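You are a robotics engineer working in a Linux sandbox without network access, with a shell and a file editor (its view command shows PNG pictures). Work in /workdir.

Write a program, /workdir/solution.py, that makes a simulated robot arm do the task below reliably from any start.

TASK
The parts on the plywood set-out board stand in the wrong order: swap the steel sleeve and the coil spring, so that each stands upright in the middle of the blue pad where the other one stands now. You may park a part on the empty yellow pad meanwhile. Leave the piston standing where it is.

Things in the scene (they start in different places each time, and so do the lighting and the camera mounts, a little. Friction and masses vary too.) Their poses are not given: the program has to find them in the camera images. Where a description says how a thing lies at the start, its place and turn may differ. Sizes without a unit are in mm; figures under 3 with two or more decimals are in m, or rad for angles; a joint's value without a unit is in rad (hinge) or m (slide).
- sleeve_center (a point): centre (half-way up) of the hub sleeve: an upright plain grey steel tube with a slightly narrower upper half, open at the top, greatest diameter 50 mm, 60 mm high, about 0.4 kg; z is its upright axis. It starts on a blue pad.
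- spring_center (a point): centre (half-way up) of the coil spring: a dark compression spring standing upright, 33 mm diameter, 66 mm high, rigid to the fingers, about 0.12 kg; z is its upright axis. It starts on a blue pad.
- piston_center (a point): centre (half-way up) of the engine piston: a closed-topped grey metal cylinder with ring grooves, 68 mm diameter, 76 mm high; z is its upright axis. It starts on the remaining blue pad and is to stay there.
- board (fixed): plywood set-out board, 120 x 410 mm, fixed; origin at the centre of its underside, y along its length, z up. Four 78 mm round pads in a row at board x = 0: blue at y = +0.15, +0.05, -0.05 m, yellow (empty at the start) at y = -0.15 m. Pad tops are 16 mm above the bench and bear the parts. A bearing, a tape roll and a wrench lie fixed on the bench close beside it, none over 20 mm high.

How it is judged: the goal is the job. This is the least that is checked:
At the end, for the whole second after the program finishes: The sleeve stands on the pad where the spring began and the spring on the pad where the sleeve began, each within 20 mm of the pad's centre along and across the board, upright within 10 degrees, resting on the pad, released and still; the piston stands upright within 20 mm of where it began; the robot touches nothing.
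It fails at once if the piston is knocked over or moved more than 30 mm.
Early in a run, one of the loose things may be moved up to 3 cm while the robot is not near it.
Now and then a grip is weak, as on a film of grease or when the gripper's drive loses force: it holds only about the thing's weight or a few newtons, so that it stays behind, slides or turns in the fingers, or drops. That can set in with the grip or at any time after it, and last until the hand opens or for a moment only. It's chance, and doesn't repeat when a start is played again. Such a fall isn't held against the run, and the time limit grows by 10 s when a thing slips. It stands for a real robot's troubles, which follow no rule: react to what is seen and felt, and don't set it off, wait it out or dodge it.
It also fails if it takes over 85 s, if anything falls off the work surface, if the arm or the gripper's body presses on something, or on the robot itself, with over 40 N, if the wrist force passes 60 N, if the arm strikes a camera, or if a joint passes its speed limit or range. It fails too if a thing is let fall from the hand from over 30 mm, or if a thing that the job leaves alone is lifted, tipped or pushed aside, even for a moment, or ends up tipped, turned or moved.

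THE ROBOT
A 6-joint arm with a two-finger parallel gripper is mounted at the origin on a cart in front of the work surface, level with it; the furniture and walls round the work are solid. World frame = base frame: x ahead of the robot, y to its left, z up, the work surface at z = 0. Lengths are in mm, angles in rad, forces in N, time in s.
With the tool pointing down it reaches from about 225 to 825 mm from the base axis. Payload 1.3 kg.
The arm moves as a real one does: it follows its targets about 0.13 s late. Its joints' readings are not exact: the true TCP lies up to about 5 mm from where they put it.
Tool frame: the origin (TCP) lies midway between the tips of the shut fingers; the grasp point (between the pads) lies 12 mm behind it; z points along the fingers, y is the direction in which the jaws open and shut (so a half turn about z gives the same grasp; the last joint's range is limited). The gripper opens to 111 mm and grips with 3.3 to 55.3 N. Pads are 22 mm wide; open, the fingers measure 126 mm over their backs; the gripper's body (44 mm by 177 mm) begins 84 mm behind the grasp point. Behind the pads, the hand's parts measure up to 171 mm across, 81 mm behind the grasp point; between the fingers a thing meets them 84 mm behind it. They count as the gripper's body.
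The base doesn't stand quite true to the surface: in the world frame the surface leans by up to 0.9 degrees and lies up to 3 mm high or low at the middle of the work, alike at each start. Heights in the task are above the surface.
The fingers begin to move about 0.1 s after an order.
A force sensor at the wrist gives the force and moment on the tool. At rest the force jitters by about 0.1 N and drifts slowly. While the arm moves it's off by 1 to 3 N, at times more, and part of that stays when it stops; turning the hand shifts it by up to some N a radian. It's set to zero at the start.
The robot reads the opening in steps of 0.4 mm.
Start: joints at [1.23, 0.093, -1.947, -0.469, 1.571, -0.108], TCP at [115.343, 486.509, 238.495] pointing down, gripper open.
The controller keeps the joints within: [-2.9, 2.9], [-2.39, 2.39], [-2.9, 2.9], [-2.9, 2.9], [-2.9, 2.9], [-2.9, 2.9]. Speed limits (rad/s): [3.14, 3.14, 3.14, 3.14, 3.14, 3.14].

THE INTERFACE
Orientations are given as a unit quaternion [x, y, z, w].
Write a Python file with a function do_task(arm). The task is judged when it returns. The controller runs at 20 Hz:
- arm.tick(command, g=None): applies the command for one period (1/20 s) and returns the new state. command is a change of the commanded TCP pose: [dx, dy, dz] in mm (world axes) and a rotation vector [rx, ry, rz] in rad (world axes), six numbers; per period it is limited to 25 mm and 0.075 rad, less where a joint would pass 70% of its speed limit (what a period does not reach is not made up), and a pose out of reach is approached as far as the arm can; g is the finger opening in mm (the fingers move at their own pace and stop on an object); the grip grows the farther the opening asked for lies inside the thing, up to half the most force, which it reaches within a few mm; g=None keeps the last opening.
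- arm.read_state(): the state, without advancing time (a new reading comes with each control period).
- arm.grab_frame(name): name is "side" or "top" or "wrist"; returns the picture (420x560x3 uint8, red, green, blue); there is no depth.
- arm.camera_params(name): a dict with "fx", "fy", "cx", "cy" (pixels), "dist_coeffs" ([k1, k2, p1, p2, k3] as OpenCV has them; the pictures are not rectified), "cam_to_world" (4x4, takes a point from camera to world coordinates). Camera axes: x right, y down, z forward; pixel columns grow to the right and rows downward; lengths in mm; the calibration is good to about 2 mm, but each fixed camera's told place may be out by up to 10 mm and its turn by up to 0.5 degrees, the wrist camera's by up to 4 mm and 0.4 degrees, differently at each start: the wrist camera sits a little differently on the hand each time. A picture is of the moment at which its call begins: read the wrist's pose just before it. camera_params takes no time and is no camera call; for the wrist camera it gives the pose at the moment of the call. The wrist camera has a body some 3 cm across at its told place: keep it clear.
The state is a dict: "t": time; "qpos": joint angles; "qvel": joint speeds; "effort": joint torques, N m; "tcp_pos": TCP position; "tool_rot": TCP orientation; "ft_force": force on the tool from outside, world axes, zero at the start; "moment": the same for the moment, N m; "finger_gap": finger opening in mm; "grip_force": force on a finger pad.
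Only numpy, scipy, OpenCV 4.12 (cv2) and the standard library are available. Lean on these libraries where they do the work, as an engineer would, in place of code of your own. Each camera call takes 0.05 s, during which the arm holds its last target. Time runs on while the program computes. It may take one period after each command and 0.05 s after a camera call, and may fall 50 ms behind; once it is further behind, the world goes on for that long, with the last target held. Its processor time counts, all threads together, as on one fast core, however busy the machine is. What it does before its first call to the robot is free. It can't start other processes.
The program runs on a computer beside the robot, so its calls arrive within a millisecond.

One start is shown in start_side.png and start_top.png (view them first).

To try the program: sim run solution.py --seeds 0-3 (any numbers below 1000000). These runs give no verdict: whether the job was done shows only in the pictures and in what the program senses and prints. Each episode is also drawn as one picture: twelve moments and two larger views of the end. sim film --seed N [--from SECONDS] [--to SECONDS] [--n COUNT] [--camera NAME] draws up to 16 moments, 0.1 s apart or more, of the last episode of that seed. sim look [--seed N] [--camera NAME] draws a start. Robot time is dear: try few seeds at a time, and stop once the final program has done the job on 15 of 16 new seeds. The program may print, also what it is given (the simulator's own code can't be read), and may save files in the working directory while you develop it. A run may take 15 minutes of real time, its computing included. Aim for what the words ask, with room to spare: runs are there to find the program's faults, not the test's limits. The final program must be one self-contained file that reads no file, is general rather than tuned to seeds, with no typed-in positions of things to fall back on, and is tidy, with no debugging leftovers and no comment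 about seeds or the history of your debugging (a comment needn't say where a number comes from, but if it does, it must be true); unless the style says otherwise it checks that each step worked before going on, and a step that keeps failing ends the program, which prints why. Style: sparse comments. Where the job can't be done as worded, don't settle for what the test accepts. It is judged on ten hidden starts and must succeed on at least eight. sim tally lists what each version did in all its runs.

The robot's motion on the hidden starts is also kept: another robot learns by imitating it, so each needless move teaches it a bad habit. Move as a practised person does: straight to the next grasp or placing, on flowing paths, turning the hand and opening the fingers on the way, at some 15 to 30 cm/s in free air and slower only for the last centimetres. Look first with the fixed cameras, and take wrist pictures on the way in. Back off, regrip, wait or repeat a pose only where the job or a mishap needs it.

View /workdir/start_side.png

View /workdir/start_top.png

```bash
cd /workdir; ls -la; sim --help; sim run --help; sim look --help; nproc; python3 -c "import cv2,scipy,numpy;print(cv2.__version__,scipy.__version__,numpy.__version__)"
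```

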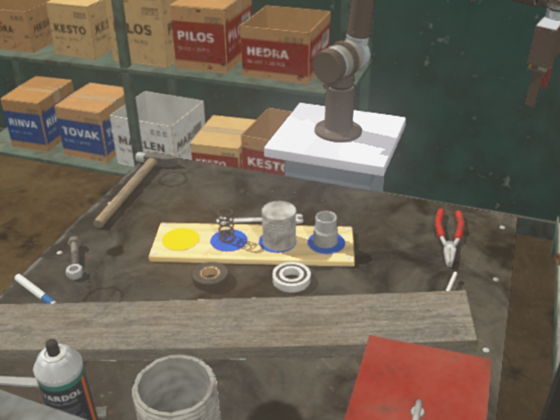

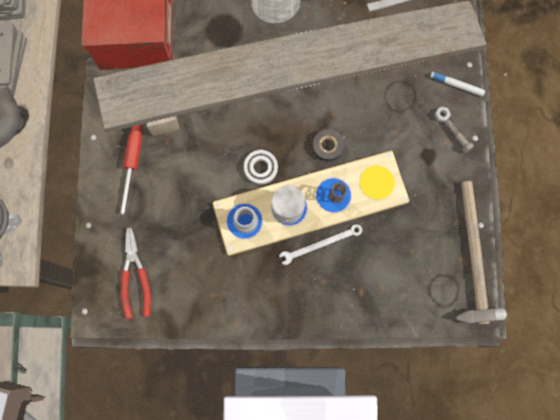

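```text
total 644
drwxr-xr-x  3 agent agent   4096 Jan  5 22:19 .
drwxr-xr-x 23 root  root    4096 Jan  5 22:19 ..
drwxr-xr-x  2 agent agent   4096 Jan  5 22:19 pics
-rw-r--r--  1 agent agent 288471 Jan  1  1970 start_side.png
-rw-r--r--  1 agent agent 353869 Jan  1  1970 start_top.png
usage: sim [-h] {run,look,film,tally} ...

positional arguments:
  {run,look,film,tally}

options:
  -h, --help            show this help message and exit
usage: sim run [-h] [--seeds SEEDS] [--film] program

positional arguments:
  program

options:
  -h, --help     show this help message and exit
  --seeds SEEDS
  --film
usage: sim look [-h] [--seed SEED] [--camera CAMERA]

options:
  -h, --help       show this help message and exit
  --seed SEED
  --camera CAMERA
4
4.12.0 1.16.1 2.3.5
```

```bash
cd /workdir; for s in 0 1 2 3; do sim look --seed $s; done; sim look --seed 0 --camera wrist; ls -la pics; sim tally
```

```text
picture: /workdir/pics/look_1.png
picture: /workdir/pics/look_2.png
picture: /workdir/pics/look_3.png
picture: /workdir/pics/look_4.png
picture: /workdir/pics/look_5.png
total 1488
drwxr-xr-x 2 agent agent   4096 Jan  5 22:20 .
drwxr-xr-x 3 agent agent   4096 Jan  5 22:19 ..
-rw-r--r-- 1 agent agent 296840 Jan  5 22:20 look_1.png
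-rw-r--r-- 1 agent agent 295254 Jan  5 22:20 look_2.png
-rw-r--r-- 1 agent agent 303442 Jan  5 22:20 look_3.png
-rw-r--r-- 1 agent agent 296162 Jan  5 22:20 look_4.png
-rw-r--r-- 1 agent agent 309469 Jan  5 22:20 look_5.png
no runs yet
```

```bash
cd /workdir; for s in 0 1 2 3 4 5; do sim look --seed $s --camera top; done; python3 -c "
import cv2,numpy as np
I=[cv2.imread(f'pics/look_{i}.png') for i in range(1,12)]
print([i.shape for i in I])
I.append(I[0]*0)
cv2.imwrite('m.png',np.vstack([np.hstack(I[k:k+3]) for k in range(0,12,3)]))"
```

View /workdir/m.png

```text
picture: /workdir/pics/look_6.png
picture: /workdir/pics/look_7.png
picture: /workdir/pics/look_8.png
picture: /workdir/pics/look_9.png
picture: /workdir/pics/look_10.png
picture: /workdir/pics/look_11.png
[(420, 560, 3), (420, 560, 3), (420, 560, 3), (420, 560, 3), (420, 560, 3), (420, 560, 3), (420, 560, 3), (420, 560, 3), (420, 560, 3), (420, 560, 3), (420, 560, 3)]
```

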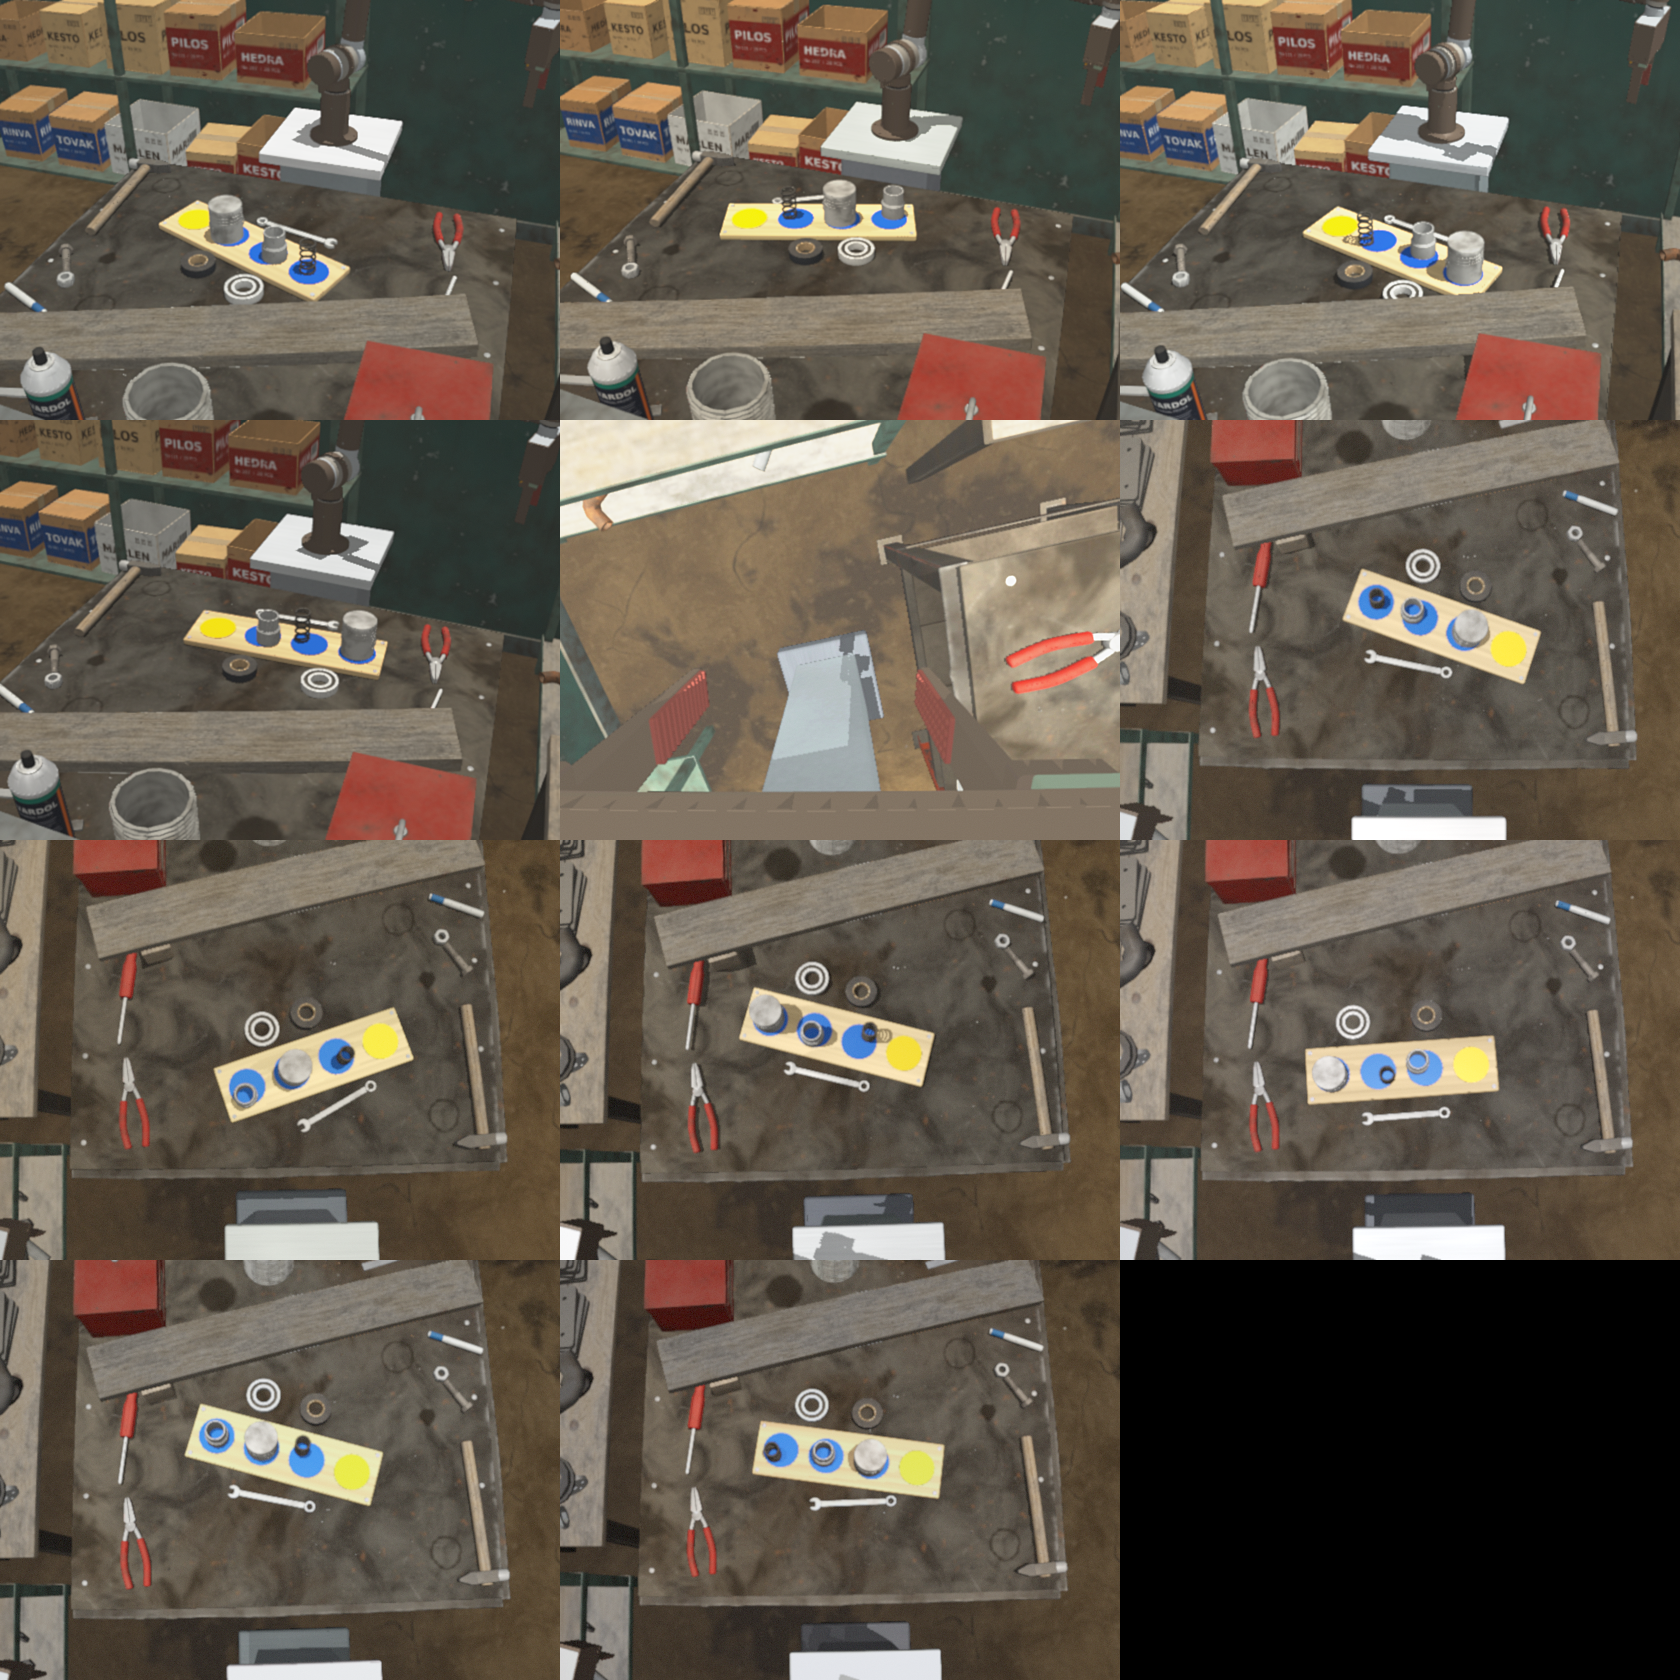

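```bash
cd /workdir; mkdir -p data; cat > probe.py <<'E'
import numpy as np, cv2, pickle, time
from scipy.spatial.transform import Rotation as Ro
def do_task(arm):
    np.set_printoptions(precision=3,suppress=True)
    s=arm.read_state(); print(s)
    D=[]
    def shot(n):
        p=arm.camera_params(n); st=arm.read_state(); im=arm.grab_frame(n); D.append((n,p,st,im)); return p,im
    for n in('side','wrist','top'):
        p,im=shot(n); print(n,p)
    h=cv2.cvtColor(im,cv2.COLOR_RGB2HSV)
    def back(uv,z):
        K=np.array([[p['fx'],0,p['cx']],[0,p['fy'],p['cy']],[0,0,1]]);T=np.array(p['cam_to_world'])
        x=cv2.undistortPoints(np.array(uv,float).reshape(-1,1,2),K,np.array(p['dist_coeffs'])).reshape(-1,2)
        d=np.c_[x,np.ones(len(x))]@T[:3,:3].T
        return T[:3,3]+d*((z-T[2,3])/d[:,2:])
    y=np.median(back(np.argwhere(cv2.inRange(h,(22,150,150),(40,255,255)))[:,::-1],16),0)
    b=back(np.argwhere(cv2.inRange(h,(100,130,100),(120,255,255)))[:,::-1],16)
    b=b[np.linalg.norm(b-np.median(b,0),axis=1)<220].mean(0)
    u=(b-y);u/=np.linalg.norm(u);print(y,u)
    yaw=np.arctan2(u[1],u[0])
    R0=Ro.from_quat(s['tool_rot']);print(R0.as_matrix())
    c=[Ro.from_matrix(np.c_[k*u,np.cross([0,0,-1],k*u),[0,0,-1]]) for k in(1,-1)]
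    R1=min(c,key=lambda r:(r*R0.inv()).magnitude())
    P=np.array(s['tcp_pos']);rv=(R1*R0.inv()).as_rotvec()
    for tgt,n in((y+u*300+[0,0,190],40),(y+u*300+[0,0,125],10),(y+u*200+[0,0,125],14),(y+u*100+[0,0,125],14),(y+[0,0,125],14)):
        w=np.sin(np.pi*(np.arange(n)+.5)/n);w/=w.sum()
        for i,k in enumerate(w):
            st=arm.tick(np.r_[(tgt-P)*k,rv*k],90)
            if n==40 and i in(24,32):shot('wrist')
        for i in range(5):st=arm.tick(np.zeros(6))
        P=tgt;rv=rv*0;shot('wrist');shot('top');shot('side');print(tgt,st)
    pickle.dump(D,open('data/probe_%d.pkl'%abs(y[0]),'wb'))
E
sim run probe.py --seeds 0-1; ls data
```

```text
seed 0: ran (8.15 s)
  peaks (forces smoothed over 0.04 s; joint_speed as a share of its limit): {'wrist_N': 3.65, 'joint_speed': 0.34}
  printed:
    {'t': 0.0, 'qpos': array([ 1.231,  0.104, -1.954, -0.46 ,  1.574, -0.108]), 'qvel': array([ 0.007, -0.04 ,  0.048, -0.064, -0.011, -0.001]), 'effort': array([ -0.024, -10.76 ,   8.019,  -1.821,  -0.001,   0.002]), 'tcp_pos': array([112.775, 482.735, 228.487]), 'tool_rot': array([ 0.784,  0.62 , -0.012,  0.006]), 'ft_force': array([0., 0., 0.]), 'moment': array([-0.   , -0.001,  0.001]), 'grip_force': 0.0, 'finger_gap': 111.232}
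    side {'fx': 658.870778229104, 'fy': 658.870778229104, 'cx': 283.85861272866794, 'cy': 215.23453444201118, 'dist_coeffs': array([-0.144,  0.   ,  0.   ,  0.   ,  0.   ]), 'cam_to_world': array([[  -0.324,    0.514,   -0.794, 1553.972],
           [   0.946,    0.181,   -0.269,  389.817],
           [   0.006,   -0.838,   -0.545,  785.186],
           [   0.   ,    0.   ,    0.   ,    1.   ]])}
    wrist {'fx': 330.4262720167493, 'fy': 330.4262720167493, 'cx': 275.3581322459494, 'cy': 209.46679915243595, 'dist_coeffs': array([-0.022,  0.   ,  0.   ,  0.   ,  0.   ]), 'cam_to_world': array([[  0.973,  -0.219,  -0.071, 146.579],
           [ -0.23 ,  -0.934,  -0.272, 552.869],
           [ -0.006,   0.281,  -0.96 , 391.333],
           [  0.   ,   0.   ,   0.   ,   1.   ]])}
    top {'fx': 640.4861633260533, 'fy': 640.4861633260533, 'cx': 277.18087875321993, 'cy': 212.84381112543556, 'dist_coeffs': array([-0.143,  0.   ,  0.   ,  0.   ,  0.   ]), 'cam_to_world': array([[  -0.   ,   -0.986,    0.166,  314.499],
           [  -1.   ,    0.003,    0.013,   49.358],
           [  -0.014,   -0.166,   -0.986, 1361.763],
           [   0.   ,    0.   ,    0.   ,    1.   ]])}
    [ 507.111 -168.136   16.   ] [0.324 0.946 0.   ]
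    [[ 0.23   0.973 -0.012]
     [ 0.973 -0.23  -0.025]
     [-0.027 -0.006 -1.   ]]
    [604.413 115.646 206.   ] {'t': 2.5, 'qpos': array([ 0.095,  0.377, -1.657, -0.479,  1.59 , -1.141]), 'qvel': array([ 0.061,  0.012,  0.021,  0.005, -0.001, -0.003]), 'effort': array([ 0.317, -8.31 , 12.058, -1.164,  0.12 , -0.123]), 'tcp_pos': array([606.395, 116.175, 215.615]), 'tool_rot': array([ 0.815,  0.579,  0.012, -0.005]), 'ft_force': array([-0.19 , -0.201, -0.775]), 'moment': array([-0.05 ,  0.011, -0.01 ]), 'grip_force': 0.0, 'finger_gap': 90.112}
    [604.413 115.646 141.   ] {'t': 3.4, 'qpos': array([ 0.102,  0.462, -1.743, -0.655,  1.591, -1.141]), 'qvel': array([-0.   ,  0.003, -0.024, -0.017,  0.036,  0.004]), 'effort': array([-1.857, -8.789,  5.423, -3.147, -0.019,  0.047]), 'tcp_pos': array([608.172, 120.855, 152.995]), 'tool_rot': array([ 0.813,  0.582,  0.014, -0.004]), 'ft_force': array([-0.242, -0.167, -0.422]), 'moment': array([-0.04 ,  0.025, -0.002]), 'grip_force': 0.0, 'finger_gap': 90.112}
    [571.979  21.052 141.   ] {'t': 4.5, 'qpos': array([-0.056,  0.378, -1.885, -0.705,  1.593, -1.299]), 'qvel': array([ 0.068, -0.009, -0.006, -0.   ,  0.037, -0.013]), 'effort': array([ -0.23 , -20.808,   5.173,  -3.129,   0.118,  -0.123]), 'tcp_pos': array([574.543,  26.594, 150.572]), 'tool_rot': array([ 0.813,  0.582,  0.012, -0.005]), 'ft_force': array([ 0.145,  0.099, -0.684]), 'moment': array([-0.035,  0.019,  0.006]), 'grip_force': 0.0, 'finger_gap': 90.112}
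    [539.545 -73.542 141.   ] {'t': 5.6, 'qpos': array([-0.234,  0.321, -1.969, -0.728,  1.594, -1.476]), 'qvel': array([ 0.063, -0.001, -0.003, -0.   ,  0.004, -0.008]), 'effort': array([ -0.885, -19.608,   5.071,  -3.131,   0.139,  -0.12 ]), 'tcp_pos': array([542.288, -68.392, 151.101]), 'tool_rot': array([ 0.813,  0.582,  0.012, -0.004]), 'ft_force': array([-0.306, -0.353, -0.579]), 'moment': array([-0.049,  0.024, -0.005]), 'grip_force': 0.0, 'finger_gap': 90.112}
    [ 507.111 -168.136  141.   ] {'t': 6.7, 'qpos': array([-0.421,  0.299, -1.998, -0.732,  1.596, -1.663]), 'qvel': array([ 0.051,  0.   , -0.003,  0.001,  0.013, -0.01 ]), 'effort': array([ -0.825, -19.092,   5.047,  -2.28 ,   0.141,  -0.118]), 'tcp_pos': array([ 510.109, -163.559,  151.198]), 'tool_rot': array([ 0.813,  0.582,  0.012, -0.004]), 'ft_force': array([ 0.419, -0.086, -0.434]), 'moment': array([-0.044,  0.027,  0.011]), 'grip_force': 0.0, 'finger_gap': 90.112}
seed 1: ran (8.15 s)
  peaks (forces smoothed over 0.04 s; joint_speed as a share of its limit): {'wrist_N': 3.21, 'joint_speed': 0.43}
  printed:
    {'t': 0.0, 'qpos': array([ 1.231,  0.104, -1.954, -0.46 ,  1.574, -0.108]), 'qvel': array([ 0.005, -0.038,  0.049, -0.063, -0.006,  0.001]), 'effort': array([ -0.023, -10.766,   8.021,  -1.82 ,   0.003,   0.004]), 'tcp_pos': array([112.77 , 482.734, 228.479]), 'tool_rot': array([ 0.784,  0.62 , -0.012,  0.006]), 'ft_force': array([0., 0., 0.]), 'moment': array([0.012, 0.008, 0.004]), 'grip_force': 0.0, 'finger_gap': 111.232}
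    side {'fx': 658.870778229104, 'fy': 658.870778229104, 'cx': 283.85861272866794, 'cy': 215.23453444201118, 'dist_coeffs': array([-0.144,  0.   ,  0.   ,  0.   ,  0.   ]), 'cam_to_world': array([[  -0.327,    0.527,   -0.785, 1571.676],
           [   0.945,    0.187,   -0.268,  394.023],
           [   0.006,   -0.829,   -0.559,  808.929],
           [   0.   ,    0.   ,    0.   ,    1.   ]])}
    wrist {'fx': 330.4262720167493, 'fy': 330.4262720167493, 'cx': 275.3581322459494, 'cy': 209.46679915243595, 'dist_coeffs': array([-0.022,  0.   ,  0.   ,  0.   ,  0.   ]), 'cam_to_world': array([[  0.973,  -0.219,  -0.071, 146.577],
           [ -0.23 ,  -0.934,  -0.272, 552.869],
           [ -0.006,   0.281,  -0.96 , 391.326],
           [  0.   ,   0.   ,   0.   ,   1.   ]])}
    top {'fx': 640.4861633260533, 'fy': 640.4861633260533, 'cx': 277.18087875321993, 'cy': 212.84381112543556, 'dist_coeffs': array([-0.143,  0.   ,  0.   ,  0.   ,  0.   ]), 'cam_to_world': array([[  -0.019,   -0.99 ,    0.142,  309.325],
           [  -1.   ,    0.021,    0.011,   40.298],
           [  -0.014,   -0.142,   -0.99 , 1353.964],
           [   0.   ,    0.   ,    0.   ,    1.   ]])}
    [ 523.095 -162.064   16.   ] [-0.298  0.955  0.   ]
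    [[ 0.23   0.973 -0.012]
     [ 0.973 -0.23  -0.025]
     [-0.027 -0.006 -1.   ]]
    [433.654 124.293 206.   ] {'t': 2.5, 'qpos': array([ 0.156,  0.01 , -2.115, -0.554,  1.595, -1.72 ]), 'qvel': array([ 0.052,  0.011,  0.019, -0.003,  0.018, -0.006]), 'effort': array([-1.141, -3.225, 11.645, -3.124,  0.143, -0.123]), 'tcp_pos': array([434.369, 128.079, 215.184]), 'tool_rot': array([ 0.591,  0.806,  0.008, -0.009]), 'ft_force': array([ 0.373,  0.534, -0.712]), 'moment': array([-0.051,  0.019, -0.007]), 'grip_force': 0.0, 'finger_gap': 90.112}
    [433.654 124.293 141.   ] {'t': 3.4, 'qpos': array([ 0.154,  0.13 , -2.221, -0.787,  1.597, -1.72 ]), 'qvel': array([-0.002,  0.008, -0.031, -0.028,  0.007,  0.006]), 'effort': array([-1.83 , -4.061,  4.846, -3.152,  0.128,  0.119]), 'tcp_pos': array([438.319, 128.342, 153.175]), 'tool_rot': array([ 0.592,  0.806,  0.012, -0.007]), 'ft_force': array([ 0.227,  0.354, -0.369]), 'moment': array([-0.039,  0.016, -0.019]), 'grip_force': 0.0, 'finger_gap': 90.112}
    [463.468  28.841 141.   ] {'t': 4.5, 'qpos': array([-0.058,  0.159, -2.19 , -0.773,  1.596, -1.93 ]), 'qvel': array([ 0.023,  0.003,  0.015,  0.01 ,  0.003, -0.012]), 'effort': array([-0.976, -4.316, 10.402, -1.143,  0.132, -0.125]), 'tcp_pos': array([464.95 ,  32.399, 150.113]), 'tool_rot': array([ 0.593,  0.805,  0.009, -0.009]), 'ft_force': array([ 0.339,  0.454, -0.373]), 'moment': array([-0.048,  0.   , -0.02 ]), 'grip_force': 0.0, 'finger_gap': 90.112}
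    [493.281 -66.611 141.   ] {'t': 5.6, 'qpos': array([-0.243,  0.228, -2.092, -0.741,  1.595, -2.118]), 'qvel': array([ 0.05 ,  0.001,  0.006,  0.004,  0.008, -0.01 ]), 'effort': array([-1.035, -5.353, 10.617, -1.143,  0.135, -0.126]), 'tcp_pos': array([495.676, -61.835, 150.861]), 'tool_rot': array([ 0.592,  0.806,  0.009, -0.009]), 'ft_force': array([ 0.038,  0.639, -0.852]), 'moment': array([-0.057,  0.024,  0.007]), 'grip_force': 0.0, 'finger_gap': 90.112}
    [ 523.095 -162.064  141.   ] {'t': 6.7, 'qpos': array([-0.397,  0.329, -1.944, -0.689,  1.593, -2.273]), 'qvel': array([ 0.07 ,  0.003,  0.005,  0.005,  0.052, -0.014]), 'effort': array([-0.028, -6.811, 10.916, -1.156,  0.122, -0.115]), 'tcp_pos': array([ 525.759, -156.838,  150.861]), 'tool_rot': array([ 0.591,  0.806,  0.009, -0.009]), 'ft_force': array([-0.248, -0.21 , -0.397]), 'moment': array([-0.039,  0.025,  0.008]), 'grip_force': 0.0, 'finger_gap': 90.112}
seed 0 drawn, picture: /workdir/pics/film_2_0.png
seed 1 drawn, picture: /workdir/pics/film_2_1.png
2 run
probe_507.pkl
probe_523.pkl
```

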